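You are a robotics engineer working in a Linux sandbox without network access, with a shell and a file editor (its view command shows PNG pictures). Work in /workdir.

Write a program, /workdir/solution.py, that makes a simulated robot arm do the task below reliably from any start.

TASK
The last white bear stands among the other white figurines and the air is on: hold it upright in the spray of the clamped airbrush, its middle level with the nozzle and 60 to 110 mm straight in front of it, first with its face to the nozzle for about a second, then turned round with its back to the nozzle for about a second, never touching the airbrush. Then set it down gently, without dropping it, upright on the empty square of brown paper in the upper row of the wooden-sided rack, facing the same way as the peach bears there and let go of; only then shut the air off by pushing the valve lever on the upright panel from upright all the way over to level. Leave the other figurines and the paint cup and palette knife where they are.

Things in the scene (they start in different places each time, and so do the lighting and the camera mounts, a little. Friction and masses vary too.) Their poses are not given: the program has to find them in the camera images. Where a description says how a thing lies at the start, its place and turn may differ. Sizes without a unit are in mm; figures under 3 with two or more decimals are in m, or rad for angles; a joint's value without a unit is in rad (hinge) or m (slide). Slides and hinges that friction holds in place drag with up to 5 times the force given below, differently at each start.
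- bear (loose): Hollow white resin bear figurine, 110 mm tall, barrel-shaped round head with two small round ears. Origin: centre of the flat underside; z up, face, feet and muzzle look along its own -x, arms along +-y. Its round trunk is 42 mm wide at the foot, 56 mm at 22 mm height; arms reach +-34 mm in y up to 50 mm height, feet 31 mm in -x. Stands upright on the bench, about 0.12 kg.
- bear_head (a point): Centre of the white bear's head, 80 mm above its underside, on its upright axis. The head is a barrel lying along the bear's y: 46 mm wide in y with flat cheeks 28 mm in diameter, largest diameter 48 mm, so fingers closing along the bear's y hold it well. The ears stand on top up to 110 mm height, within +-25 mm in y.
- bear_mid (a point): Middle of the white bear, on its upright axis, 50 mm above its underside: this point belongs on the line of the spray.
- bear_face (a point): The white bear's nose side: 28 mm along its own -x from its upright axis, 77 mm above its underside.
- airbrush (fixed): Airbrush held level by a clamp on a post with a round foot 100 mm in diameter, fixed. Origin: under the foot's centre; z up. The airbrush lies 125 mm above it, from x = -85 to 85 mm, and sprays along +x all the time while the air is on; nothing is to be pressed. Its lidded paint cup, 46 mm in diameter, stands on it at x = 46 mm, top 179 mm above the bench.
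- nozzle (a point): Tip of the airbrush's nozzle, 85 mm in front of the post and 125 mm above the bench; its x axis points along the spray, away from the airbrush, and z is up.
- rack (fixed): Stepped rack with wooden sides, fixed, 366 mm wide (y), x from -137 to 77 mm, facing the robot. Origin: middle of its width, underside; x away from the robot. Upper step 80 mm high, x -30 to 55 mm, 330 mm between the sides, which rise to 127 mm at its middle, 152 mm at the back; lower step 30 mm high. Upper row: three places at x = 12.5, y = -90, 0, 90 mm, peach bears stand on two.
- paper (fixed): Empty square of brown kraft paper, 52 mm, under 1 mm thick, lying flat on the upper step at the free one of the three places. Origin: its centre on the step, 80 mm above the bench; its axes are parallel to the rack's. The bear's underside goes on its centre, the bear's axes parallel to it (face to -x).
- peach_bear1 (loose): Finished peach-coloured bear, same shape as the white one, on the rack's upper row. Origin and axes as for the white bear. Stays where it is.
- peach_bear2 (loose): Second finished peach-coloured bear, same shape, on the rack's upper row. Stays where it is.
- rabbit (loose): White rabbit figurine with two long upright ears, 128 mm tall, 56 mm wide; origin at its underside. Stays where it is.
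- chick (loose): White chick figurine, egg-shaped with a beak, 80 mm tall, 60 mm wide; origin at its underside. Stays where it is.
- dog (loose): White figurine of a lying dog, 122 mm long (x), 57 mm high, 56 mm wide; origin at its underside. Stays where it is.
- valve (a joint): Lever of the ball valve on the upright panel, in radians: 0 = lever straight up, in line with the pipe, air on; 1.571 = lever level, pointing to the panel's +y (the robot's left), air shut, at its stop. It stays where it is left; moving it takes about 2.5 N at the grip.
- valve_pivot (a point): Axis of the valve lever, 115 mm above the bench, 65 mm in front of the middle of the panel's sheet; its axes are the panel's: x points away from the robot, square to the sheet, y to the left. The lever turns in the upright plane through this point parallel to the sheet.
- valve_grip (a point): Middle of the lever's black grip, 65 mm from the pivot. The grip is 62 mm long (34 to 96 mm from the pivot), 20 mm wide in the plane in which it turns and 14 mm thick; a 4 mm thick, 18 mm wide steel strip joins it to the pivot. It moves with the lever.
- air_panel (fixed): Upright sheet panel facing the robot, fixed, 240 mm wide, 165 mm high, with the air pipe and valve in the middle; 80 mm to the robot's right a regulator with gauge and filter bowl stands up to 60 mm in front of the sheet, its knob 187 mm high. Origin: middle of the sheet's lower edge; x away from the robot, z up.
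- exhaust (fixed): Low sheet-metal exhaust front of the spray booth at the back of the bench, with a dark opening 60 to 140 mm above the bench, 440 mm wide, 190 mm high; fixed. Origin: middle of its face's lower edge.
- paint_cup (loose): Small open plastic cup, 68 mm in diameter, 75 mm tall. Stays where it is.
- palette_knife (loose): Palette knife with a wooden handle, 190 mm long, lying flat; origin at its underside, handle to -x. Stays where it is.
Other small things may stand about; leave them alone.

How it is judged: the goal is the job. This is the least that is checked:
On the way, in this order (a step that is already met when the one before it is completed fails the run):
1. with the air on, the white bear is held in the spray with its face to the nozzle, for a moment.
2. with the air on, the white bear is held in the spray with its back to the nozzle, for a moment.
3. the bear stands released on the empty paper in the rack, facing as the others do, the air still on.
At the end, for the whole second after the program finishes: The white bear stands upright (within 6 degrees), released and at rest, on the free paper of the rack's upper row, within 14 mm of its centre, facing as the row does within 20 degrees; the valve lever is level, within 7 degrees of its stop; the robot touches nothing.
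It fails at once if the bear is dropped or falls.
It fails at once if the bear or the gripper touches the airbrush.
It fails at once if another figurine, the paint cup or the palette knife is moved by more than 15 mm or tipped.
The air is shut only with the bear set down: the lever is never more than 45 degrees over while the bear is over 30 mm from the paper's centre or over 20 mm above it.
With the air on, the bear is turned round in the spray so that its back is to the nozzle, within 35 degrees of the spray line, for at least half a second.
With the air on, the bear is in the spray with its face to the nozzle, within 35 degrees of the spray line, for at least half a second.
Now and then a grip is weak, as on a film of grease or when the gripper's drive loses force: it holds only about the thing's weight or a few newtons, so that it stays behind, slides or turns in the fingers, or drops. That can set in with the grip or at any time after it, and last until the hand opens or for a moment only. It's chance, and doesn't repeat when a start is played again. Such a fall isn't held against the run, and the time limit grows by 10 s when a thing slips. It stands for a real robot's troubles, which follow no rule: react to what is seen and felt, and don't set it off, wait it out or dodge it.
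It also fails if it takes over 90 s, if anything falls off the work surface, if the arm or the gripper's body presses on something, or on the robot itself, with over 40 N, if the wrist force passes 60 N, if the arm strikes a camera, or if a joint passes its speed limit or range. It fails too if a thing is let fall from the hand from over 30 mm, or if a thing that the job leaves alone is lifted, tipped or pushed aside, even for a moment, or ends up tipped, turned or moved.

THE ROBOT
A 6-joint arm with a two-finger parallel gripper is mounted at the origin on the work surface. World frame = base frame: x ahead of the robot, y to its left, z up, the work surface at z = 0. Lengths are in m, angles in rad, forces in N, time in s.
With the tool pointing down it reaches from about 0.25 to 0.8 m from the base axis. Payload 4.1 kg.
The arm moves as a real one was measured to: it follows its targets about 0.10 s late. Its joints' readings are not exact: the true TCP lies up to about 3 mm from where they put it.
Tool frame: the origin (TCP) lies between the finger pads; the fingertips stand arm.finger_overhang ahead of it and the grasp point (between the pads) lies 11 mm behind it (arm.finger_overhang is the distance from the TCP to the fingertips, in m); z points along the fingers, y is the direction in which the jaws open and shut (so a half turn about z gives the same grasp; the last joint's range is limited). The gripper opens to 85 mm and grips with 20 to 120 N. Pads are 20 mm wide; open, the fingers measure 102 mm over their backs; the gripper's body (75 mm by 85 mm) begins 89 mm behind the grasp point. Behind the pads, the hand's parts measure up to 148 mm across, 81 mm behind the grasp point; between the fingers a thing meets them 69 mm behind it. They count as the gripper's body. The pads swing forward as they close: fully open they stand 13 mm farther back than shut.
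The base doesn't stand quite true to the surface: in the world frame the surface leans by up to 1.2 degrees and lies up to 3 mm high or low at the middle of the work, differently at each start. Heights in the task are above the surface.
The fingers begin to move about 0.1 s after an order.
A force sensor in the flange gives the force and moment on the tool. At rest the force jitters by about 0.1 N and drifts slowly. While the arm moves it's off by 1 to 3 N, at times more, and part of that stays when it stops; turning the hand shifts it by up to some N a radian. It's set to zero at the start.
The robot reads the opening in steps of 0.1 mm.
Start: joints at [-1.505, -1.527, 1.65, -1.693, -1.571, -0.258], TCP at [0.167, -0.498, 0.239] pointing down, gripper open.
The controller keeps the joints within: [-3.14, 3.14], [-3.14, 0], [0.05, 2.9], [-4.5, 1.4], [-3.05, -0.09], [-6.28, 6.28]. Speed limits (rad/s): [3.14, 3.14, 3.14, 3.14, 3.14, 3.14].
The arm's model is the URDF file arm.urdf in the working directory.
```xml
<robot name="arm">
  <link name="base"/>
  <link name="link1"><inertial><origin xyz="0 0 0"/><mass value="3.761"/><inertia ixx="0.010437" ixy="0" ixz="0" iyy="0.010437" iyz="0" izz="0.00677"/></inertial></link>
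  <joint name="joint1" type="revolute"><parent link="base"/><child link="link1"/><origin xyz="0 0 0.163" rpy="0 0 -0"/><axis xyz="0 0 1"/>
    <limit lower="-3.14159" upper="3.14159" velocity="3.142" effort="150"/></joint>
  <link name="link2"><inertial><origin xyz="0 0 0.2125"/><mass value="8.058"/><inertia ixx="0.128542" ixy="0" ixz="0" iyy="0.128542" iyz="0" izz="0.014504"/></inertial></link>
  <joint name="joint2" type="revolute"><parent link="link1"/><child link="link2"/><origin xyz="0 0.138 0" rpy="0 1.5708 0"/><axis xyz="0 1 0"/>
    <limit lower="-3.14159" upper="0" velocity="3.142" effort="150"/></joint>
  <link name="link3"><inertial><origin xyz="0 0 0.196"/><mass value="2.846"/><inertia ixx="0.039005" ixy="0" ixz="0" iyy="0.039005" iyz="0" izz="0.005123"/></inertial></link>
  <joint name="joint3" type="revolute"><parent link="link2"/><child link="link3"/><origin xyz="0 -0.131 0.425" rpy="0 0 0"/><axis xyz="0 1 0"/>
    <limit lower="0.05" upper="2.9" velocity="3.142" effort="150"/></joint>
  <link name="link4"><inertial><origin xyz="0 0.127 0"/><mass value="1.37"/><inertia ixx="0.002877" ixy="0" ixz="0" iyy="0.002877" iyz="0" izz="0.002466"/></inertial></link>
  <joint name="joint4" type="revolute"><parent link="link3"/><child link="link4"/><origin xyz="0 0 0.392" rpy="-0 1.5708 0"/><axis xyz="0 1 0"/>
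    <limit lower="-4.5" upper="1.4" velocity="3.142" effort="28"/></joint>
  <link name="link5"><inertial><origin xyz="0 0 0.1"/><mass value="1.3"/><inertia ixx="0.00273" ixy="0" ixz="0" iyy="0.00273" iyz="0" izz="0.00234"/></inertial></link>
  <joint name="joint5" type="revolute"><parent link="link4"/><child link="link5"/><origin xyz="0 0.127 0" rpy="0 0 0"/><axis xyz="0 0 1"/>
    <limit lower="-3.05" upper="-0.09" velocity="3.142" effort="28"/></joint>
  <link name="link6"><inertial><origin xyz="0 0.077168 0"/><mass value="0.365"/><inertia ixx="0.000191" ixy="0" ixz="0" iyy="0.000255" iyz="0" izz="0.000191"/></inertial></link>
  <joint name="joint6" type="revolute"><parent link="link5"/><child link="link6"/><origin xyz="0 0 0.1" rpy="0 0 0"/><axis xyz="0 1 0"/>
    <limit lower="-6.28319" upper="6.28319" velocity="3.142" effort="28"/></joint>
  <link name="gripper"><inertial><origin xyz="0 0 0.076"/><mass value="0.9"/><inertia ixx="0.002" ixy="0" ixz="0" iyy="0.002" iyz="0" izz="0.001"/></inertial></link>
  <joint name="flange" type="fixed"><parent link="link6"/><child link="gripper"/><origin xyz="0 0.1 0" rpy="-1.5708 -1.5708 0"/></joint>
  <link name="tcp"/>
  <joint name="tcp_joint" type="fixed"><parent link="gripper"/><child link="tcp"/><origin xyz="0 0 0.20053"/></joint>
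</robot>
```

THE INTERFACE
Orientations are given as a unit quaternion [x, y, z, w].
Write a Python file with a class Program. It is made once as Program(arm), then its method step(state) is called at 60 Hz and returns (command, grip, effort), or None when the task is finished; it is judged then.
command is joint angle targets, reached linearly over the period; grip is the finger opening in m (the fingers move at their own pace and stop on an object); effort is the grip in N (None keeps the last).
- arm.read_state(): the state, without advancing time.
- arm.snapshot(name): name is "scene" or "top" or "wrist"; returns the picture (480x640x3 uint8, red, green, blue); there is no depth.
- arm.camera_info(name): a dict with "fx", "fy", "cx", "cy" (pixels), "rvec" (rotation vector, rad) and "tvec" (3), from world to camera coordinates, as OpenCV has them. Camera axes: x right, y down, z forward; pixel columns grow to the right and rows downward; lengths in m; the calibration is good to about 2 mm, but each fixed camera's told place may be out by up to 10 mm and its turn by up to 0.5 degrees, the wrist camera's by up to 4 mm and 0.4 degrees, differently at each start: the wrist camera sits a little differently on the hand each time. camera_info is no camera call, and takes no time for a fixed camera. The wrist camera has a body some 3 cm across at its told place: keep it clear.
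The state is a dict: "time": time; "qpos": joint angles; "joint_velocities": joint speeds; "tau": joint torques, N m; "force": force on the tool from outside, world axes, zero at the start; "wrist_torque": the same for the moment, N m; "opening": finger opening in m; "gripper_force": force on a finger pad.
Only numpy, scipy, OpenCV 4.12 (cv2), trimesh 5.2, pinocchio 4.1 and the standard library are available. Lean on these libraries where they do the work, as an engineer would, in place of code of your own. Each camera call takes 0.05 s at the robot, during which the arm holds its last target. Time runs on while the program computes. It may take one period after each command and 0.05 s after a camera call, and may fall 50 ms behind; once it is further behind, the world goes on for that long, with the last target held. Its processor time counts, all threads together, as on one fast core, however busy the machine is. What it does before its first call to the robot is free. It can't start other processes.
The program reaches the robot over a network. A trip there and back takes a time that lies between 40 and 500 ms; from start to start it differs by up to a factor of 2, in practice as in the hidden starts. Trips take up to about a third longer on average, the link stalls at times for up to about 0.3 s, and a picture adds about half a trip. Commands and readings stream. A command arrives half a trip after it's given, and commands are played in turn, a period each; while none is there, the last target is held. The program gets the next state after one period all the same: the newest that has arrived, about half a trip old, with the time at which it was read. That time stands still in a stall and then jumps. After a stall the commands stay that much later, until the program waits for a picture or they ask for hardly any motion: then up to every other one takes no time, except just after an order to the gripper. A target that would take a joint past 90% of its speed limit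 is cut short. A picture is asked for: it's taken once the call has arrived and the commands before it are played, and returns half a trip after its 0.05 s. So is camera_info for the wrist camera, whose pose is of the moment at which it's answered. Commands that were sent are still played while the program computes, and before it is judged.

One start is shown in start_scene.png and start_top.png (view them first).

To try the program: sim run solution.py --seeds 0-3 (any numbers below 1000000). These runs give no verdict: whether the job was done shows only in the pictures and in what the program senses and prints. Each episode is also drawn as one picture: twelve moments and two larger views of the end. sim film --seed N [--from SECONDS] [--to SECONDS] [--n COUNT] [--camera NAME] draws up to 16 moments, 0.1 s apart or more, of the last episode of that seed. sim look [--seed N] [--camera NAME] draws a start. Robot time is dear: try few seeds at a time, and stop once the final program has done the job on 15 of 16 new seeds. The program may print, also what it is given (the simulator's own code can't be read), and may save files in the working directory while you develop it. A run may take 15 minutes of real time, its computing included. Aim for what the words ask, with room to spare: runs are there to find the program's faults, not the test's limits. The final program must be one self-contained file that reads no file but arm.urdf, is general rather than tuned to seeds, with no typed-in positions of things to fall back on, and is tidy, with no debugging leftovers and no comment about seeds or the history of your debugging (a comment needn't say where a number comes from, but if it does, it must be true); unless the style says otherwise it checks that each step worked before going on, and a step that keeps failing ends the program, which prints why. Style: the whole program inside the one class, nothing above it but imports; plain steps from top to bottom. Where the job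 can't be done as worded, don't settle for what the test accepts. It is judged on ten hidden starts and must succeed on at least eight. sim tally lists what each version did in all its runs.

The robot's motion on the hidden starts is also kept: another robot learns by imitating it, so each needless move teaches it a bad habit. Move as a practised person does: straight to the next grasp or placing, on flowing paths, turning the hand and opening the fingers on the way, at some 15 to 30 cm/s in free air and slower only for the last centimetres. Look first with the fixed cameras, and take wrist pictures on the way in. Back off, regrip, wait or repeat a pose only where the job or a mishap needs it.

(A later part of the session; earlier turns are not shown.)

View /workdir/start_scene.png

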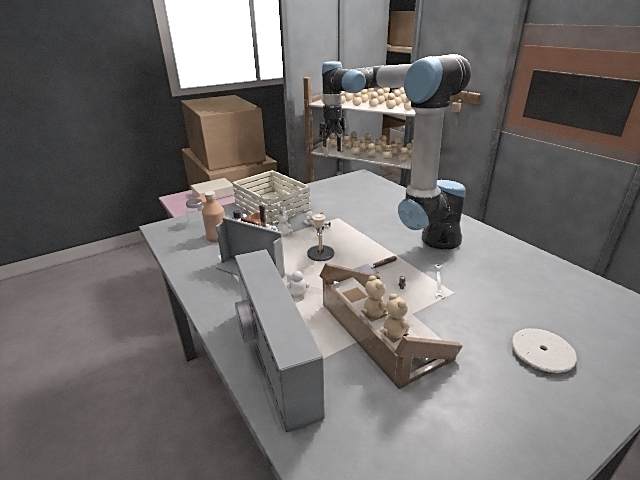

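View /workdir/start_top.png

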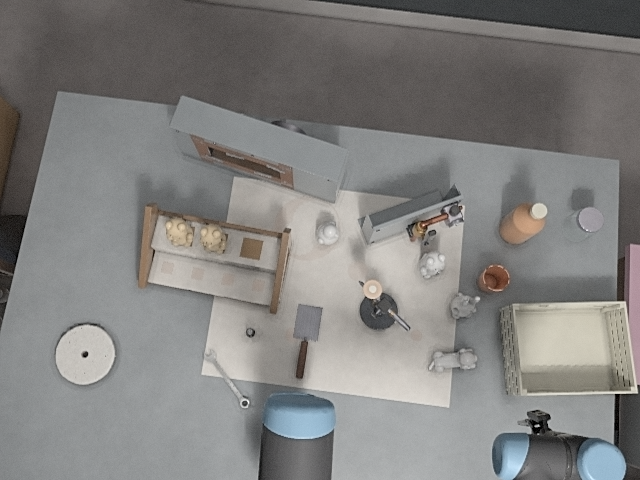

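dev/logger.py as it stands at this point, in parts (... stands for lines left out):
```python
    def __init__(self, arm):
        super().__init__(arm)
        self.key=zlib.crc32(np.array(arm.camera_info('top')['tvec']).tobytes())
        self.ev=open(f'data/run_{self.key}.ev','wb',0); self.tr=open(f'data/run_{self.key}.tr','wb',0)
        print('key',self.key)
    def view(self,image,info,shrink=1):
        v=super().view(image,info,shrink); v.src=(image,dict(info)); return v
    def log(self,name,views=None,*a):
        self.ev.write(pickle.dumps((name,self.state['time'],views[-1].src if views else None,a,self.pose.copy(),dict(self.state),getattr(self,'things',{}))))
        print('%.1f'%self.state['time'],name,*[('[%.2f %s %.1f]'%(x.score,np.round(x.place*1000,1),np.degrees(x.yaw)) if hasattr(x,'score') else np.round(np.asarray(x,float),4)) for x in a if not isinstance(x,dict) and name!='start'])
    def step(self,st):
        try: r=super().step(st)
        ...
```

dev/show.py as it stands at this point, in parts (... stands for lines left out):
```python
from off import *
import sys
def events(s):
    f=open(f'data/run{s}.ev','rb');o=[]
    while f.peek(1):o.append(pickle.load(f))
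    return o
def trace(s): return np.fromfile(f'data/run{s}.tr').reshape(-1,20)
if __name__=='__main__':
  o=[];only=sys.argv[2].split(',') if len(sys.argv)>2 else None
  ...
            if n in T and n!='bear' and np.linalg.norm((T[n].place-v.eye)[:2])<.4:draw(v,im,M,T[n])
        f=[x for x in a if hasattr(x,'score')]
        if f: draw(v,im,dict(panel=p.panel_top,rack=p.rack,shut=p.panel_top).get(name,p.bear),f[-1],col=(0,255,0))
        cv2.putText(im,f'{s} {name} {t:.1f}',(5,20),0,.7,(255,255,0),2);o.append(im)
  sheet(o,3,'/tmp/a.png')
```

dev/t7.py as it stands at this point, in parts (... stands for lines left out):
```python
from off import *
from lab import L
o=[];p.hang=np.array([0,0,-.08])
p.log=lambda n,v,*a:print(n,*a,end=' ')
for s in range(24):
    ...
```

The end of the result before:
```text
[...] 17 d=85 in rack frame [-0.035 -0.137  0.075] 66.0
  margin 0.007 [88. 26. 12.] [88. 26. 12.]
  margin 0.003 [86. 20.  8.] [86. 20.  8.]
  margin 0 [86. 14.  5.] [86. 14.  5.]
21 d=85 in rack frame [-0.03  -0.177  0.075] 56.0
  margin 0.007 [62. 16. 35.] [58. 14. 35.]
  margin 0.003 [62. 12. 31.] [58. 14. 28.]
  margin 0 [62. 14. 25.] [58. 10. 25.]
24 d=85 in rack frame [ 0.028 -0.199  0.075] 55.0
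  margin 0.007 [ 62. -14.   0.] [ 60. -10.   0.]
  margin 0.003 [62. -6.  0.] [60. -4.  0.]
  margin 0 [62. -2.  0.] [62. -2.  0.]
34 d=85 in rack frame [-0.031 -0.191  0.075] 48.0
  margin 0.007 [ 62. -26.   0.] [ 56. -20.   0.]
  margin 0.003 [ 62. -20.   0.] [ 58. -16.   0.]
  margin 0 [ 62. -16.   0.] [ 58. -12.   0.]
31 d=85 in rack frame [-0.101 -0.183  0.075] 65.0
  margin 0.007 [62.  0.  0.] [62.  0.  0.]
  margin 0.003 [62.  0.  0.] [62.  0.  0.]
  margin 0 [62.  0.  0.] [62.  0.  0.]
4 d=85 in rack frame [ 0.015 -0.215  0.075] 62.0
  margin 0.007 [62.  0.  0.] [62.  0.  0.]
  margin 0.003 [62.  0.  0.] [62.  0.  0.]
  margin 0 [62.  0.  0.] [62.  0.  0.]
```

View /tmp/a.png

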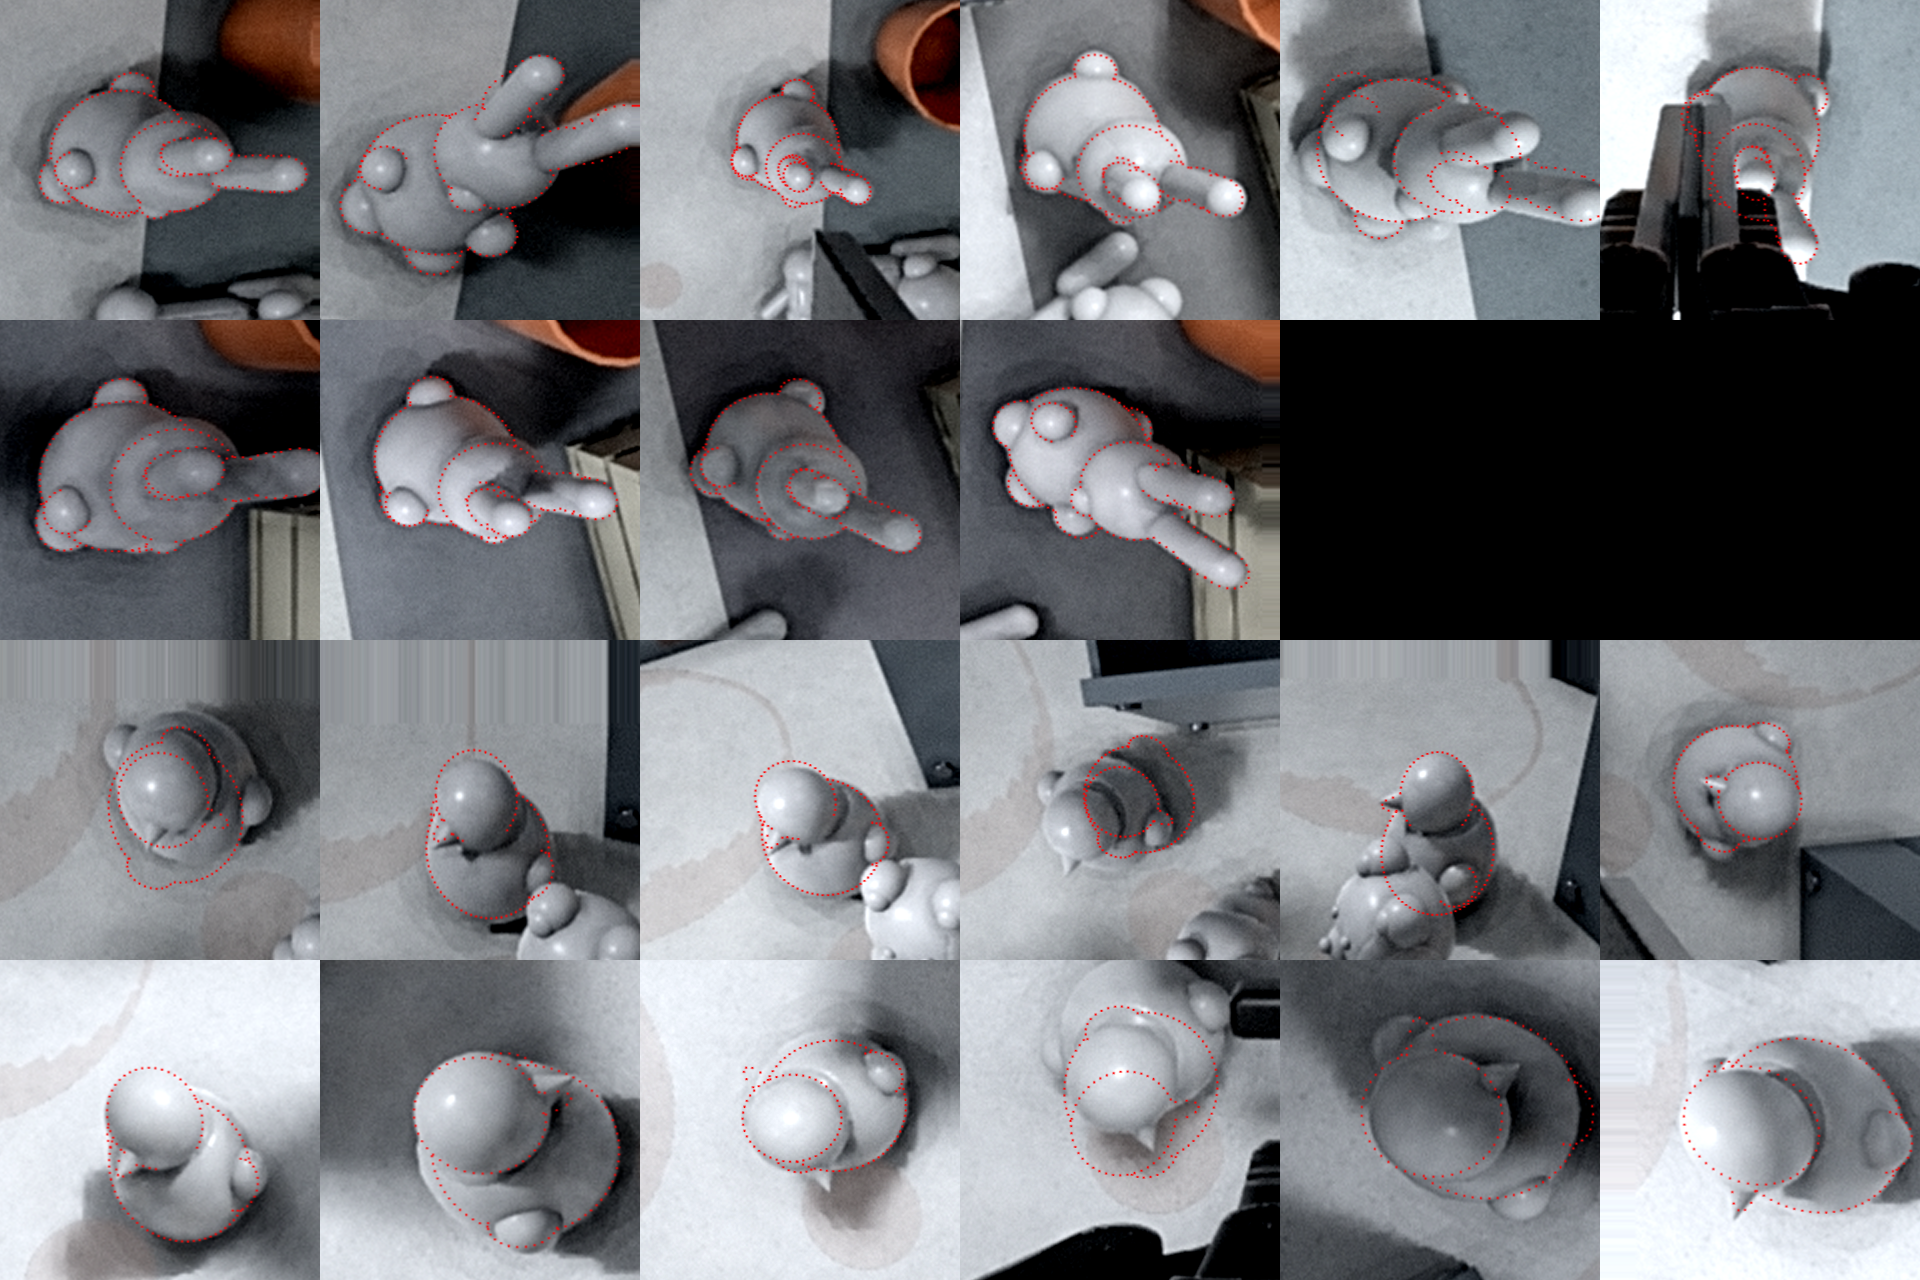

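```bash
cd /workdir; cp solution.py dev/v1.py; python3 - <<'E'
s=open('solution.py').read()
head='''import itertools
from types import SimpleNamespace

import cv2
import numpy as np
import pinocchio as pin
from scipy.ndimage import convolve1d
from scipy.spatial import ConvexHull


class Program:
    """Spray the white bear on both sides, stand it in the rack, then shut the air off.

    Things are found by laying the outlines of simple models over the edges in a picture: the top
    camera gives the layout, the wrist camera the exact places. A fit has a score, a place and a yaw.
    A hand pose is (x, y, z, yaw, lean): the grasp point, the heading of the camera's side, and how far
    the hand leans towards that side. The steps are generators that yield once per control period.
    """

    PERIOD = 1 / 60
    FAST, STEADY, NEAR, TOUCH = 0.28, 0.17, 0.10, 0.008  # m/s: free air, in and out, last centimetres, feeling
    TURN_RATE = 1.8                                      # rad/s
    JOINT_STEP = 0.045                                   # rad in one period, at most
    STIFFNESS = 11000                                    # N/m with which the arm presses on something firm
    GRIP_FORCE = 40
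    GRASP_BACK = 0.011                                   # the grasp point lies this far behind the TCP
    AROUND_HEAD = 0.063                                  # opening with which the fingers pass the bear's head
    BEAR_HEAD, BEAR_MIDDLE = 0.080, 0.050
    NOZZLE = np.array([0.085, 0, 0.125])                 # in the airbrush's frame
    PIVOT = np.array([-0.065, 0, 0.115])                 # in the panel's frame
    UP = np.array([0.0, 0.0, 1.0])
    ALL_ROUND = np.radians(np.arange(0, 360, 10))

    class Mishap(Exception):
        """The bear isn't where it should be; the job goes on once it has been found again."""

    def __init__(self, arm):
        cv2.setNumThreads(1)
        self.robot = pin.buildModelFromUrdf("arm.urdf")
        self.robot_data = self.robot.createData()
        self.tcp = self.robot.getFrameId("tcp")
        self.build_models()
        self.arm = arm
        self.state = arm.read_state()
        self.target = np.array(self.state["qpos"])
        self.pose = self.parked = self.measured_pose()
        self.opening = 0.085
        self.way_out = []                    # waypoints that the next route must begin with
        self.hold = None                     # how the bear sits in the hand, while it is held
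        self.unsprayed = ["face", "back"]
        self.steps = self.job()

    def step(self, state):
        self.state = state
        try:
            if self.grip_gave_way():
                self.steps.throw(self.Mishap("the grip gave way"))
            else:
                next(self.steps)
        except StopIteration:
            return None
        except RuntimeError as reason:
            print("Stopped:", reason)
            return None
        return self.target, self.opening, self.GRIP_FORCE

    # ---------------------------------------------------------------- the job

    def job(self):
        self.calibrate_wrist_camera()
        self.survey()
        yield from self.approach_bear()
        for attempt in range(6):
            try:
                if attempt:
                    yield from self.recover()
                if not self.hold:
                    yield from self.pick_bear()
                yield from self.spray_bear()
                yield from self.rack_bear()
                break
            except self.Mishap as mishap:
                print("Mishap:", mishap)
        else:
            raise RuntimeError("the bear keeps getting away")
        yield from self.shut_valve()
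        print("Done.")

    def survey(self):
        """Find the rack, the airbrush, the panel and the white figurines in the top picture."""
        for _ in range(3):
            self.top = self.top_view()
            if self.find_fixtures(self.top) and self.find_figurines(self.top):
                self.name_figurines()
                return
        raise RuntimeError("the top camera doesn't show the rack, the airbrush, the panel and the figurines")

    def approach_bear(self):
        """Come in over the likeliest bear, make sure of it from close by, and correct the layout by it."""
        self.opening = self.AROUND_HEAD
        for _ in range(4):
            guess = self.things["bear"]
            bear = yield from self.look_at_standing(guess)
            if bear:
                for thing in self.things.values():
                    thing.place = thing.place + (bear.place - guess.place) * (thing is not guess)
                self.top_error = bear.place - guess.place
                self.things["bear"] = bear
                return
            for fit in self.guesses["bear"]:
                if np.linalg.norm(fit.place - guess.place) < 0.04:
                    fit.score = -1
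            self.name_figurines()
        raise RuntimeError("none of the white figurines looks like the bear")

    def pick_bear(self):
        """Grip the bear by its cheeks, and check that it is in the hand."""
        grasp = self.plan_grasp(self.things["bear"])
        if abs(grasp[3] - self.pose[3]) > 0.5:
            yield from self.move(self.route(self.backed(grasp, 0.10)))
        yield from self.move([(self.backed(grasp, 0.075), self.STEADY), (self.backed(grasp, 0.025), self.STEADY), (grasp, self.NEAR)])
        yield from self.grip(-self.BEAR_HEAD * self.UP, grasp[4])
        self.check_hold((yield from self.wrist_views()))
        self.way_out = [(self.backed(grasp, 0.06), self.STEADY)]

    def spray_bear(self):
        """Hold the bear in the spray for a second face on, turn it round, and hold it for another."""
        place = self.plan_spray() if self.unsprayed else None
        in_spray = False
        while self.unsprayed:
            side = self.unsprayed[0]
            yaw = self.things["airbrush"].yaw + (np.pi if side == "back" else 0)
            if in_spray:
                yield from self.move([(self.holding(place, self.pose[3] - np.copysign(np.pi, self.pose[3])), self.NEAR)])
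            else:
                yield from self.move(self.route(self.holding(place, self.heading(yaw))))
            in_spray = True
            yield from self.wait(0.4)
            self.check_hold((yield from self.wrist_views()))
            yield from self.wait(0.35)
            print(f"Sprayed the {side}.")
            self.unsprayed.pop(0)

    def rack_bear(self):
        """Sight the paper past the held bear, set the bear down on it, and check that it stands there."""
        rack = self.things["rack"]
        over_paper = self.hand(self.at(rack, self.slot), self.heading(rack.yaw), self.hold.lean)
        yield from self.move(self.route(self.backed(over_paper, 0.185, 0.068)))
        for _ in range(3):
            views = yield from self.wrist_views()
            paper = self.locate(views, self.paper, over_paper[:3], 0.025, [rack.yaw], np.linspace(-0.012, 0.012, 9))
            if paper.score > 0.7:
                break
        else:
            raise RuntimeError("the wrist camera doesn't show the free paper")
        self.check_hold(views)
        rack.yaw, rack.place = paper.yaw, paper.place - self.turn(paper.yaw) @ self.slot
        down = self.holding(paper.place, self.heading(paper.yaw))
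        yield from self.set_down([(self.raised(down, 0.05), self.STEADY)], down, 0.006)
        bear = self.locate((yield from self.wrist_views()), self.bear, paper.place, 0.015, [paper.yaw], [0])
        miss, skew = np.linalg.norm(bear.place - paper.place), abs(np.degrees(self.wrap(bear.yaw - paper.yaw)))
        self.things["bear"] = bear
        if bear.score < 0.33 or miss > 0.01 or skew > 14:
            raise self.Mishap("the bear doesn't stand properly on the paper")
        print(f"Racked the bear, {miss * 1000:.0f} mm and {skew:.0f} degrees off the paper's centre and axes.")

    def shut_valve(self):
        """Sweep the lever over with the closed fingertips until its stop is felt where level should be."""
        for _ in range(3):
            panel = self.things["panel"]
            start = self.pose
            for _ in self.move(self.route(self.hand(self.at(panel, self.PIVOT + [-0.035, -0.03, 0.145]), self.heading(panel.yaw)))):
                if np.linalg.norm(self.pose[:2] - start[:2]) > 0.12:
                    self.opening = 0
                yield
            views = yield from self.wrist_views()
            panel = self.locate(views, self.panel_top, panel.place, 0.025, panel.yaw + np.radians([-3, 0, 3]), np.linspace(-0.01, 0.01, 9))
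            if panel.score < 0.55:
                continue
            beside = self.finger_on_lever(panel, 0, gap=0.012)
            sweep = [(self.finger_on_lever(panel, angle), 0.08) for angle in np.radians(np.linspace(0, 87, 18))]
            yield from self.move([(self.raised(beside, 0.025), self.STEADY), (beside, self.NEAR)] + sweep)
            level = self.finger_on_lever(panel, np.pi / 2)[2]
            stopped = yield from self.feel_down(level - 0.012, 6)
            if stopped and self.pose[2] > level + 0.001:
                stopped = yield from self.feel_down(level - 0.012, 6)
            short = self.pose[2] - level
            yield from self.move([(self.raised(self.pose, 0.05), self.STEADY)])
            if stopped and short < 0.004:
                print("Pushed the lever over to its stop.")
                return
        raise RuntimeError("the valve lever couldn't be found or brought to its stop")

    def finger_on_lever(self, panel, angle, gap=0.0):
        """The hand pose whose leading fingertip edge meets the lever's grip at an angle, or stands off by a gap."""
        along, across = np.array([0, np.sin(angle), np.cos(angle)]), np.array([0, np.cos(angle), -np.sin(angle)])
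        edge = self.PIVOT + 0.078 * along - (0.010 + gap) * across
        return self.hand(self.at(panel, edge + [0, -0.008, self.GRASP_BACK + self.arm.finger_overhang]), self.heading(panel.yaw))

    # ---------------------------------------------------------------- holding the bear

    def grip(self, hang, lean):
        """Close on the bear's head. With the hand at that lean the bear is upright, its underside at `hang`."""
        yield from self.set_fingers(0)
        yield from self.wait(0.05)
        if self.state["opening"] < 0.036 or self.state["gripper_force"] < self.GRIP_FORCE / 2:
            raise self.Mishap("the fingers didn't take hold of the bear's head")
        self.hold = SimpleNamespace(hang=hang, lean=lean, width=self.state["opening"], sightings=0, firm=True)

    def grip_gave_way(self):
        if not self.hold:
            return False
        narrower = self.hold.width - self.state["opening"]
        if self.hold.firm and (abs(narrower) > 0.003 or self.state["gripper_force"] < self.GRIP_FORCE / 4):
            self.hold.firm = False
            return True
        if narrower > 0.015:
            self.hold = None
            return True
        return False

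    def check_hold(self, views):
        """See that the bear still sits in the hand as it did, and sharpen the knowledge of how it sits."""
        pose, hold = self.measured_pose(), self.hold
        fit = self.locate(views, self.bear, pose[:3] + self.turn(pose[3]) @ hold.hang, 0.008, [pose[3]])
        change = (fit.place - pose[:3]) @ self.turn(pose[3]) - hold.hang
        if hold.sightings and (fit.score < 0.33 or np.linalg.norm(change) > 0.01):
            hold.firm = False
            raise self.Mishap("the bear has shifted in the fingers")
        if fit.score >= 0.33:
            hold.sightings += 1
            hold.hang = hold.hang + change / hold.sightings

    def set_down(self, path, down, margin):
        """Follow a path to a margin above the hand pose `down`, feel for the surface and let go."""
        yield from self.move(path + [(self.raised(down, margin), self.NEAR)])
        if not (yield from self.feel_down(down[2] - 0.02, 3)):
            self.hold.firm = False
            raise self.Mishap("there is no surface under the bear where one was expected")
        self.hold = None
        yield from self.set_fingers(max(self.AROUND_HEAD, self.state["opening"] + 0.018))
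        self.way_out = [(self.backed(self.pose, 0.075), self.STEADY)]

    # ---------------------------------------------------------------- after a mishap

    def recover(self):
        """End up with the bear firmly in the hand, or with the hand open over the standing bear."""
        yield from self.wait(0.3)
        if self.hold:
            slide = yield from self.measure_hold()
            if slide < 0.015 and self.state["gripper_force"] > self.GRIP_FORCE / 2:
                self.hold.firm, self.hold.width = True, self.state["opening"]
                return
            yield from self.put_back()
        yield from self.set_fingers(max(self.AROUND_HEAD, self.opening))
        last = self.things["bear"]
        bear = None
        if np.linalg.norm(self.pose[:2] - last.place[:2]) < 0.12:
            self.way_out = [(self.backed(self.pose, 0.07), self.STEADY)] if self.pose[2] < last.place[2] + 0.13 else []
            bear = yield from self.look_at_standing(last)
        self.things["bear"] = bear or (yield from self.search_bench())

    def measure_hold(self):
        """Find how the bear hangs after sliding or swinging in the fingers; return how far it has slid."""
        views = yield from self.wrist_views()
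        pose = self.measured_pose()
        fits = []
        for tilt, slide in itertools.product(np.radians(np.arange(-24, 25, 8)), (0, 0.012, 0.024, 0.036)):
            model = self.tipped_bear(0, tilt)
            fits.append(self.locate(views, model, pose[:3] - slide * self.UP - self.head_of(model), 0.015, [pose[3]]))
            fits[-1].tilt, fits[-1].head = tilt, self.at(fits[-1], self.head_of(model))
        fit = self.best(fits)
        if fit.score < 0.33:
            return np.inf
        head = (fit.head - pose[:3]) @ self.attitude([0, 0, 0, pose[3], fit.tilt]) * [1, -1, -1]
        self.hold.hang, self.hold.lean, self.hold.sightings = head - self.BEAR_HEAD * self.UP, pose[4] - fit.tilt, 1
        return np.linalg.norm(head)

    def put_back(self):
        """Stand a poorly held bear where it was picked up, for a fresh grip."""
        bear = self.things["bear"]
        down = self.holding(bear.place, self.heading(bear.yaw))
        self.way_out = []
        if np.linalg.norm(self.pose[:3] - down[:3]) > 0.08:
            path = self.route(self.backed(down, 0.06))
        else:
            path = []
        yield from self.set_down(path, down, min(0.012, max(self.pose[2] - down[2], 0)))

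    def search_bench(self):
        """Clear the top camera's view, look wherever its picture has changed, and stand the bear up if it lies."""
        self.way_out = [(self.raised(self.pose, max(0.26 - self.pose[2], 0)), self.STEADY)]
        yield from self.move(self.route(self.parked))
        yield from self.wait(0.2)
        change = self.blur(np.minimum(abs(self.blur(self.top_view().grey - self.top.grey, 1)), 15), 7)
        spots = [spot + self.top_error for spot in self.strongest_spots(self.top, change - 2, 3, 0.03)]
        for spot in sorted(spots, key=lambda spot: np.linalg.norm((spot - self.things["bear"].place)[:2]) < 0.06):
            spot[2] = self.ground(spot)
            yield from self.move(self.route(self.backed(self.hand(spot, self.heading(0)), 0.24, 0.04)))
            views = yield from self.wrist_views()
            standing = self.locate(views, self.bear, spot, 0.06, self.ALL_ROUND, [0])
            lying = self.find_lying_bear(views, spot)
            if standing.score > max(lying.score, 0.4):
                return (yield from self.look_at_standing(standing)) or standing
            if lying.score > 0.36:
                self.things["bear"] = yield from self.stand_up(lying)
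                bear = yield from self.look_at_standing(self.things["bear"])
                if not bear:
                    raise self.Mishap("the bear didn't stay on its feet")
                return bear
        raise RuntimeError("the dropped bear can't be found")

    def find_lying_bear(self, views, spot):
        """The best fit of a bear that lies near a spot, rolled any way; its yaw points from feet to head."""
        def fit_at(roll, place, reach, yaws, settle):
            model, tilt = self.lying_bear(roll)
            fit = self.locate(views, model, place, reach, yaws, [0]) if settle else self.search(views[0], model, place, reach, yaws)
            fit.roll, fit.tilt, fit.head = roll, tilt, self.at(fit, self.head_of(model))
            return fit

        rough = sorted((fit_at(roll, spot, 0.06, self.ALL_ROUND, False) for roll in self.ALL_ROUND[::3]), key=lambda fit: -fit.score)
        return self.best(fit_at(fit.roll + more, fit.place, 0.01, [fit.yaw], True) for fit in rough[:4] for more in np.radians([-10, 0, 10]))

    def stand_up(self, bear):
        """Take a lying bear by the head with the hand leaning one way, and set it down leaning the other."""
        points = self.obstacles()
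        grasps = [self.hand(bear.head + 0.003 * self.UP, self.heading(bear.yaw), lean) for lean in np.radians([40, 50, 30, 20, 10])]
        grasp = self.roomiest(grasps, 0.075, points)
        lean = grasp[4] - bear.tilt
        downs = [self.hand(spot + self.BEAR_HEAD * self.UP, self.heading(np.arctan2(spot[1], spot[0]) + swing, grasp[3]), lean)
                 for spot in self.free_spots(bear.place) for swing in np.radians([0, 30, -30, 60, -60, 90, -90])]
        down = self.roomiest(downs, 0.075, points, wanted=0.03)
        self.opening = 0.075
        short = self.raised(grasp, 0.008)
        yield from self.move([(self.backed(short, 0.16), self.STEADY), (self.backed(short, 0.04), self.STEADY), (short, self.NEAR)])
        yield from self.feel_down(grasp[2], 4)
        yield from self.grip(-self.BEAR_HEAD * self.UP, lean)
        high = 0.30
        path = [(self.backed(self.raised(grasp, 0.03), 0.06), self.STEADY), (self.hand([*self.backed(grasp, 0.06)[:2], high], *grasp[3:]), self.FAST),
                (self.hand([*down[:2], high], *down[3:]), self.FAST), (self.raised(down, 0.05), self.STEADY)]
        self.things["bear"] = SimpleNamespace(place=down[:3] - self.BEAR_HEAD * self.UP, yaw=down[3])
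        yield from self.set_down(path, down, 0.012)
        self.way_out.append((self.hand([*self.backed(down, 0.075)[:2], 0.26], *down[3:]), self.FAST))
        return SimpleNamespace(place=self.things["bear"].place, yaw=down[3] + bear.roll)

    def free_spots(self, near):
        """Bare places on the bench round the airbrush, the nearest first."""
        around = np.arange(-0.2, 0.21, 0.04)
        spots = self.things["airbrush"].place + np.array(list(itertools.product(around, around, [0])))
        spots = spots[np.linalg.norm(spots[:, None, :2] - self.obstacles()[:, :2], axis=2).min(1) > 0.075]
        edgy = cv2.morphologyEx(self.blur(self.top.grey, 1), cv2.MORPH_GRADIENT, np.ones((3, 3)))
        edgy = cv2.dilate(edgy, cv2.getStructuringElement(cv2.MORPH_ELLIPSE, (41, 41)))
        columns, rows = np.round(self.pixels(self.top, spots - self.top_error)).astype(int).T
        spots = spots[(edgy[rows.clip(0, 479), columns.clip(0, 639)] < 14) & (np.hypot(*spots.T[:2]) > 0.4)]
        return sorted(spots, key=lambda spot: np.linalg.norm(spot - near))[:12] + [self.things["bear"].place]

    def ground(self, spot):
        """Height of the bench or of the rack's step at a spot."""
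        rack = self.things["rack"]
        x, y, _ = (spot - rack.place) @ self.turn(rack.yaw)
        return 0.0 if abs(y) > 0.175 or not -0.117 < x < 0.06 else 0.03 if x < -0.03 else 0.08

    # ---------------------------------------------------------------- planning

    def obstacles(self, *without):
        """Points on the things that stand up from the bench."""
        return np.vstack([self.at(thing, self.solids[name]) for name, thing in self.things.items() if name not in ("bear", *without)])

    def plan_grasp(self, bear):
        """The most upright grip on the bear's cheeks that keeps the hand clear of its neighbours."""
        leans = np.radians([0, -6, 6, -12, 12, -18, 18, -21, -24, -27, -30])
        grasps = [self.hand(bear.place + self.BEAR_HEAD * self.UP, self.heading(bear.yaw), lean) for lean in leans]
        return self.roomiest(grasps, self.AROUND_HEAD, self.obstacles())

    def roomiest(self, poses, opening, points, wanted=0.014):
        """The first hand pose in reach with the wanted room on its way in, or else the one with the most."""
        best, most = None, -np.inf
        for pose in poses:
            near = points[np.linalg.norm(points[:, :2] - pose[:2], axis=1) < 0.15 + 0.3 * abs(np.sin(pose[4]))]
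            room = min(self.hand_clearance(self.backed(pose, way), opening, near) for way in (0, 0.03, 0.06))
            if room > most and self.in_reach(pose):
                best, most = pose, room
            if most >= wanted:
                break
        if most < -0.004:
            raise RuntimeError("there is no room for the hand at the bear")
        return best

    def hand_clearance(self, pose, opening, points):
        side = opening / 2
        boxes = np.array([  # middle and half sizes, from the grasp point in the tool's axes
            [0, 0, -0.013, 0.011, side + 0.009, 0.032],  # fingers
            [0, 0, -0.054, 0.016, side + 0.020, 0.009],  # knuckles
            [0, 0, -0.083, 0.020, side + 0.032, 0.021],  # links
            [0, 0, -0.145, 0.038, 0.043, 0.056],         # body
            [0.065, 0, -0.170, 0.020, 0.020, 0.025],     # camera
            [0, 0, -0.280, 0.055, 0.055, 0.080]])        # wrist
        outside = abs(((points - pose[:3]) @ self.attitude(pose))[:, None] - boxes[:, :3]) - boxes[:, 3:]
        return (np.linalg.norm(np.maximum(outside, 0), axis=2) + np.minimum(outside.max(2), 0)).min(initial=1)

    def plan_spray(self):
        """Where the bear's underside goes: on the spray line if there is room, else as near to it as can be."""
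        brush = self.things["airbrush"]
        ahead, aside = (grid.ravel() for grid in np.meshgrid(np.arange(0.055, 0.107, 0.003), np.linspace(-0.03, 0.03, 21)))
        places = self.at(brush, self.NOZZLE + np.column_stack([ahead, aside, np.full_like(ahead, -self.BEAR_MIDDLE)]))
        points = self.obstacles("airbrush")
        points = points[np.linalg.norm(points[:, :2] - places.mean(0)[:2], axis=1) < 0.15]
        rise, roomy_rise = (np.maximum(self.floor(places, points, margin) + self.hold.hang[2] - places[:, 2], 0) for margin in (0.005, 0.02))
        miss = np.hypot(aside, rise)
        too_close = np.maximum(0.064 - ahead, 0)
        best = np.argmin(np.hypot(miss, 2 * too_close) + 0.001 * (roomy_rise > 0) + 0.02 * abs(ahead - 0.085))
        if miss[best] > 0.005 or ahead[best] < 0.06:
            print(f"There is no room on the spray line: the bear is held {ahead[best] * 1000:.0f} mm from the nozzle, "
                  f"{abs(aside[best]) * 1000:.0f} mm to one side and {rise[best] * 1000:.0f} mm high.")
        return places[best] + rise[best] * self.UP

    def floor(self, places, points, margin):
        """How high the grasp point must be at each place for the hand and its load to clear the points at any yaw."""
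        if self.hold:
            base = self.hold.hang[2]
            radii, heights = np.array([[0.024, 0.034, 0.035, 0.036, 0.060, 0.087, 0.088], [base, base + 0.005, base + 0.012, 0.04, 0.06, 0.14, 1]])
        else:
            radii, heights = np.array([[0.043, 0.045, 0.070, 0.087, 0.088], [-0.02, 0.04, 0.06, 0.14, 1]])
        radii += np.clip(heights, 0, 0.14) * abs(np.sin(self.pose[4]))
        distance = np.linalg.norm(places[:, None, :2] - points[:, :2], axis=2)
        return (points[:, 2] + margin - np.interp(distance - margin, radii, heights)).max(1, initial=0)

    def route(self, goal):
        """Waypoints to a hand pose: out of the last tight place, then the shortest way over the obstacles."""
        path, self.way_out = self.way_out, []
        start = path[-1][0] if path else self.pose
        share = np.linspace(0, 1, 41)
        line = start + share[:, None] * (goal - start)
        lowest = np.maximum(self.floor(line, self.obstacles(), 0.025), line[:, 2])
        corners = np.vstack([[[0.5, -1], [0, start[2]], [1, goal[2]]], np.column_stack([share, lowest])])
        hull = list(ConvexHull(corners).vertices)
        for part, height in corners[np.roll(hull, -hull.index(0))[:0:-1]]:
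            pose = start + part * (goal - start)
            path.append((self.raised(pose, height - pose[2]), self.FAST))
        if np.linalg.norm(path[-2][0][:2] - goal[:2]) < 1e-6 and path[-2][0][2] > goal[2] + 0.04:
            path.insert(-1, (self.raised(goal, 0.03), self.FAST))
            path[-1] = (goal, self.NEAR)
        return path

    def holding(self, place, yaw):
        """The hand pose that puts the held bear upright with its underside at a place."""
        return self.hand(place - self.turn(yaw) @ self.hold.hang, yaw, self.hold.lean)

    def backed(self, pose, way, aside=0.0):
        """A pose drawn back along the fingers, and aside so that the camera comes over where they were."""
        return self.hand(pose[:3] - self.attitude(pose) @ [aside, 0, way], *pose[3:])

    def raised(self, pose, way):
        return self.hand(pose[:3] + way * self.UP, *pose[3:])

    def heading(self, yaw, start=None):
        """The same direction as a yaw, reached by the shorter turn that the last joint allows."""
        start = self.pose[3] if start is None else start
        nearest = start + self.wrap(yaw - start)
        return nearest if abs(nearest) < 4.6 else self.wrap(yaw)

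    # ---------------------------------------------------------------- motion

    def move(self, path):
        """Flow through (pose, speed) waypoints, rounding the corners and easing in and out."""
        poses = np.array([self.pose] + [pose for pose, _ in path])
        legs = np.diff(poses, axis=0)
        spans = np.maximum.reduce([np.linalg.norm(legs[:, :3], axis=1) / [speed for _, speed in path],
                                   abs(legs[:, 3]) / self.TURN_RATE, 2.5 * abs(legs[:, 4]) / self.TURN_RATE])
        times = np.append(0, np.cumsum(spans + 1e-6))
        window = np.hanning(27)
        ticks = np.arange(2 - len(window) // 2, times[-1] / self.PERIOD + len(window) // 2) * self.PERIOD
        track = np.column_stack([np.interp(ticks, times, column) for column in poses.T])
        for pose in convolve1d(track, window / window.sum(), axis=0, mode="nearest"):
            yield from self.advance(pose)

    def feel_down(self, lowest, force):
        """Creep down until the push back has risen by a force; False if the lowest height comes first.

        The target stays close ahead of the measured pose, so that late readings can't build up force.
        """
        lightest = self.state["force"][2]
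        while self.state["force"][2] < lightest + force:
            if self.pose[2] < lowest:
                return False
            lightest = min(lightest + 0.01, self.state["force"][2])
            lead = self.measured_pose()[2] - self.pose[2]
            if lead < (max(lightest, 0) + force) / self.STIFFNESS + 0.0012:
                yield from self.advance(self.raised(self.pose, -self.TOUCH * self.PERIOD))
            else:
                yield
        yield from self.advance(self.raised(self.pose, self.measured_pose()[2] - self.pose[2]))
        return True

    def set_fingers(self, opening):
        """Order an opening and wait until the fingers are there or press on something."""
        self.opening = opening
        for _ in range(round(1.5 / self.PERIOD)):
            yield
            pressing = opening == 0 and self.state["gripper_force"] > 0.8 * self.GRIP_FORCE
            if pressing or abs(self.state["opening"] - opening) < 0.002:
                return

    def wait(self, seconds):
        for _ in range(round(seconds / self.PERIOD)):
            yield

    def advance(self, pose):
        """Order the next hand pose, taking more than one period only if a joint would be too fast."""
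        start, joints = self.target, self.solve(pose, self.target)
        if joints is None:
            raise RuntimeError("the next pose is out of the arm's reach")
        self.pose = pose
        for target in np.linspace(start, joints, 2 + int(abs(joints - start).max() / self.JOINT_STEP))[1:]:
            self.target = target
            yield

    def solve(self, pose, joints):
        """Joint angles for a hand pose close to the given joints, or None."""
        attitude = self.attitude(pose)
        goal = pin.SE3(attitude, pose[:3] + self.GRASP_BACK * attitude[:, 2])
        for _ in range(6):
            error = pin.log6(self.tool(joints).actInv(goal)).vector
            if abs(error).max() < 1e-6:
                inside = (joints > self.robot.lowerPositionLimit + 0.05) & (joints < self.robot.upperPositionLimit - 0.05)
                return joints if inside.all() else None
            joints = joints + np.linalg.solve(pin.computeFrameJacobian(self.robot, self.robot_data, joints, self.tcp), error)
        return None

    def in_reach(self, goal):
        """Whether the arm can get to a hand pose without folding up or nearing a wrist singularity."""
        joints = self.target
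        for pose in np.linspace(self.pose, goal, 20):
            joints = self.solve(pose, joints)
            if joints is None:
                return False
        return joints[2] < 2.55 and abs(np.sin(joints[4])) > 0.35

    def tool(self, joints):
        pin.framesForwardKinematics(self.robot, self.robot_data, np.asarray(joints))
        return self.robot_data.oMf[self.tcp].copy()

    def measured_pose(self):
        joints = self.state["qpos"]
        tool = self.tool(joints)
        _, jaws, fingers = tool.rotation.T
        yaw = joints[0] - joints[5] + self.wrap(np.arctan2(jaws[0], -jaws[1]) - joints[0] + joints[5])
        lean = np.arctan2(-fingers @ self.turn(yaw)[:, 0], -fingers[2])
        return self.hand(tool.translation - self.GRASP_BACK * fingers, yaw, lean)

'''
i=s.index('    @staticmethod\n    def hand(place')
s=head+s[i:]
def sub(a,b,new):
    global s
    i=s.index(a);j=s.index(b,i);s=s[:i]+new+s[j:]
def rep(a,b):
    global s
    assert a in s,a
    s=s.replace(a,b)
rep("pin.rpy.rpyToMatrix(np.pi, pose[4], pose[3])","pin.rpy.rpyToMatrix(np.pi, float(pose[4]), float(pose[3]))")
rep("        self.top = top\n","")
rep("on_patches(self.paper, (0, 0, 0.08), 0.005, np.arange(-45, 45, 6))","on_patches(self.paper, 0.08, (0, 0), 0.005, np.arange(-45, 45, 6))")
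sub("        def on_patches","        paper = on_patches",'''        def on_patches(model, height, anchor, reach, yaws):
            rise = 0 if model is self.paper else height
            return self.best(self.search(top, model, self.point_at(top, patch, height), reach, np.radians(yaws), (*anchor, rise))
                             for patch in patches)

''')
rep("paper.yaw + np.radians(np.arange(-6, 7)), (0.0125, y, 0))","paper.yaw + np.radians(np.arange(-6, 7)), (0.0125, y, 0.08))")
rep("self.foot, (0.046, 0, 0.174), 0.005","self.foot, 0.174, (0.046, 0), 0.005");rep("self.panel, (-0.033, -0.018, 0.15), 0.025","self.panel, 0.15, (-0.033, -0.018), 0.025")
rep("box(-26, 26, -26, 26, 80)","box(-26, 26, -26, 26, 0)")
sub("        lumpy = self.blur(lumpy * (cv2","    def calibrate_wrist_camera",'''        return self.strongest_spots(top, self.blur(lumpy * (cv2.dilate(other, None) == 0), 7) - 1.5 * striped, 7, 0.06)

    def strongest_spots(self, top, strength, count, height):
        """Places on the bench, in reach ahead of the robot, under the highest separate peaks of a map."""
        spots = []
        while len(spots) < count:
            _, peak, _, pixel = cv2.minMaxLoc(strength)
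            if peak <= 0:
                break
            cv2.circle(strength, pixel, 18, 0, -1)
            spot = self.point_at(top, np.array(pixel), height) - height * self.UP
            if spot[0] > 0.2 and np.hypot(*spot[:2]) < 0.8:
                spots.append(spot)
        return spots

    def look_at_standing(self, guess):
        """From the way in to a standing figurine, fit the bear; None if it fits badly or another fits better."""
        yield from self.move(self.route(self.backed(self.plan_grasp(guess), 0.14, 0.03)))
        views = yield from self.wrist_views()
        bear = self.locate(views, self.bear, guess.place, 0.03, self.ALL_ROUND, [0])
        others = (self.locate(views, model, guess.place, 0.03, self.ALL_ROUND, [0]).score for model in (self.rabbit, self.chick))
        return bear if bear.score > 0.47 or (bear.score > 0.36 and bear.score > max(others)) else None

''')
rep('"""Places in reach ahead of the robot where a light','"""Places where a light')
rep('''        self.log("start", views, self.mount.homogeneous)
        self.log("fingers", None, fingers)
''','')
rep("    def wrist_views(self):",'''    def top_view(self):
        return self.view(self.arm.snapshot("top"), self.arm.camera_info("top"))

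    def wrist_views(self):''')
sub("        self.lever = lines(","        self.fingers = lines(","")
sub("        self.rabbit = lumps(","        self.dog = lumps(",'''        self.rabbit = lumps(
            [[0, 0, 21, 27.5, 28.5, 32.5], [-1.5, 0, 71, 18, 19.5, 18.5], [-18.5, 0, 68, 5, 6, 5], [29, 0, 14, 7, 9, 8]],
            [[1.5, 10, 92, 6.5, 6, 14], [3, 13, 107, 6.5, 6.5, 17], [4, 14.5, 118, 6.5, 6.5, 11], [-12, 23, 36, 8, 8, 12],
             [-17, 15, 7, 12, 11, 7]])
        self.chick = lumps([[0, 0, 25, 29, 29, 30], [-2, 0, 63, 17, 17, 17], [-22, 0, 62, 6, 3, 3]], [[3, 28, 29, 10, 7, 11]])
''')
rep("        key = (id(lumps), *np","        key = (lumps.tobytes(), *np")
s+='''
    def tipped_bear(self, roll, tilt):
        """The bear's model turned about its own axis, tipped towards +x, and resting at height 0 under its middle."""
        rotation = pin.rpy.rpyToMatrix(0.0, float(tilt), 0.0) @ self.turn(roll)
        centres = (self.bear[:, :3] - self.BEAR_MIDDLE * self.UP) @ rotation.T
        radii = np.sqrt(self.bear[:, 3:] ** 2 @ rotation.T ** 2)
        centres[:, 2] -= (centres - radii)[:, 2].min()
        return np.hstack([centres, radii])

    def lying_bear(self, roll):
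        """The model of a bear lying at a roll, and its tilt: the one that brings the neck lowest."""
        tilt = min(np.radians(np.arange(80, 111, 2)), key=lambda tilt: self.tipped_bear(roll, tilt)[:2, 2].sum())
        return self.tipped_bear(roll, tilt), tilt

    @staticmethod
    def head_of(model):
        return model[1, :3]
'''
open('solution.py','w').write(s)
E
cat > dev/logger.py <<'E'


import pickle, zlib, sys, os
Base = Program
class Program(Base):
    def __init__(self, arm):
        super().__init__(arm)
        self.key=zlib.crc32(np.array(arm.camera_info('top')['tvec']).tobytes())
        self.ev=open(f'data/run_{self.key}.ev','wb',0); self.tr=open(f'data/run_{self.key}.tr','wb',0)
        print('key',self.key); self.last=None; self.fault=FAULT; self.t_held=None
    def view(self,image,info,shrink=1):
        v=super().view(image,info,shrink); v.src=(image,dict(info)); return v
    def note(self,name,src,fit,model,*a):
        self.ev.write(pickle.dumps((name,self.state['time'],src,(fit,model),self.pose.copy(),dict(self.state),getattr(self,'things',{}))))
        print('%.1f'%self.state['time'],name,'[%.2f %s %.1f]'%(fit.score,np.round(fit.place*1000).astype(int),np.degrees(fit.yaw)) if fit else '',*a)
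    def top_view(self):
        v=super().top_view(); self.ev.write(pickle.dumps(('top',self.state['time'],v.src,(None,None),self.pose,{},{}))); return v
    def locate(self,views,model,*a):
        f=super().locate(views,model,*a); who=sys._getframe(1).f_code.co_name
        if who not in('fit_at','measure_hold'):
            extra=[np.round(1e3*((f.place-self.measured_pose()[:3])@self.turn(self.pose[3])),1)] if who=='check_hold' else []
            self.note(who,views[1].src,f,model,*extra)
        return f
    def find_lying_bear(self,views,spot):
        f=super().find_lying_bear(views,spot); self.note('lying',views[1].src,f,self.lying_bear(f.roll)[0],np.degrees([f.roll,f.tilt]).round()); return f
    def measure_hold(self):
        r=yield from super().measure_hold(); print('measure_hold',r,self.hold); return r
    def feel_down(self,lowest,force):
        z=self.pose[2]; r=yield from super().feel_down(lowest,force); print('%.1f feel'%self.state['time'],r,'crept %.1f left %.1f'%((z-self.pose[2])*1e3,(self.pose[2]-lowest)*1e3)); return r
    def roomiest(self,poses,opening,points,**k):
        r=super().roomiest(poses,opening,points,**k); print('   pose',np.round(r,3),'room %.0f'%(1e3*self.hand_clearance(r,opening,points))); return r
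    def step(self,st):
        try: r=super().step(st)
        except Exception:
            import traceback; print(traceback.format_exc()); r=None
        self.tr.write(np.r_[st['time'],st['opening'],st['gripper_force'],st['force'],st['wrist_torque'],self.pose,self.measured_pose(),self.opening].tobytes())
        if r and self.fault:
            if self.hold and self.t_held is None: self.t_held=st['time']
            if self.t_held and self.fault[0]<st['time']-self.t_held<self.fault[0]+self.fault[1]: r=(r[0],self.fault[2],r[2])
        return r
E
sed -i 's|cat solution.py dev/logger.py > dev/logged.py|(cat solution.py; echo "FAULT=${2:-None}"; cat dev/logger.py) > dev/logged.py|; s#| tee data/last.txt; cat#> data/last.txt; grep -v -e printed: -e drawn -e " run$" -e "^ *key" data/last.txt; cat#' dev/go.sh
cat > dev/show.py <<'E'
from off import *
import sys
def events(s):
    f=open(f'data/run{s}.ev','rb');o=[]
    while f.peek(1):o.append(pickle.load(f))
    return o
def trace(s): return np.fromfile(f'data/run{s}.tr').reshape(-1,20)
if __name__=='__main__':
  o=[];only=sys.argv[2].split(',') if len(sys.argv)>2 else None
  for s in sys.argv[1].split(','):
    for name,t,src,(f,M),pose,st,T in events(s):
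        if src is None or (only and name not in only):continue
        v=p.view(*src);im=src[0].copy()
        if f: draw(v,im,M,f,col=(0,255,0))
        cv2.putText(im,f'{s} {name} {t:.1f}',(5,20),0,.7,(255,255,0),2);o.append(im)
  sheet(o,3 if len(o)<10 else 4,'/tmp/a.png')
E
cd dev; sed -i 's/^o=\[\];p.hang=np.array(\[0,0,-.08\])/o=[];p.hold=NS(hang=np.array([0,0,-.08]),lean=0)/' t7.py t17.py;  OMP_NUM_THREADS=1 python3 t7.py | cut -c1-200; OMP_NUM_THREADS=1 python3 t17.py
```

```text
Traceback (most recent call last):
  File "/workdir/dev/t7.py", line 6, in <module>
    t=time.process_time();v=p.view(*load(s)['top']);ok=p.find_fixtures(v);t1=time.process_time();p.find_figurines(v);p.name_figurines();t2=time.process_time()
                                                                                                                     ~~~~~~~~~~~~~~~~^^
  File "/workdir/solution.py", line 615, in name_figurines
    self.things[name] = self.refine(self.top, self.figurines[name], self.guesses[name][pick])
                                    ^^^^^^^^
AttributeError: 'Program' object has no attribute 'top'. Did you mean: 'tcp'?
Traceback (most recent call last):
  File "/workdir/dev/t17.py", line 4, in <module>
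    im,ci=load(s)['top'];v=p.view(im,ci);p.find_fixtures(v);p.find_figurines(v);p.name_figurines();T=p.things
                                                                                ~~~~~~~~~~~~~~~~^^
  File "/workdir/solution.py", line 615, in name_figurines
    self.things[name] = self.refine(self.top, self.figurines[name], self.guesses[name][pick])
                                    ^^^^^^^^
AttributeError: 'Program' object has no attribute 'top'. Did you mean: 'tcp'?
```

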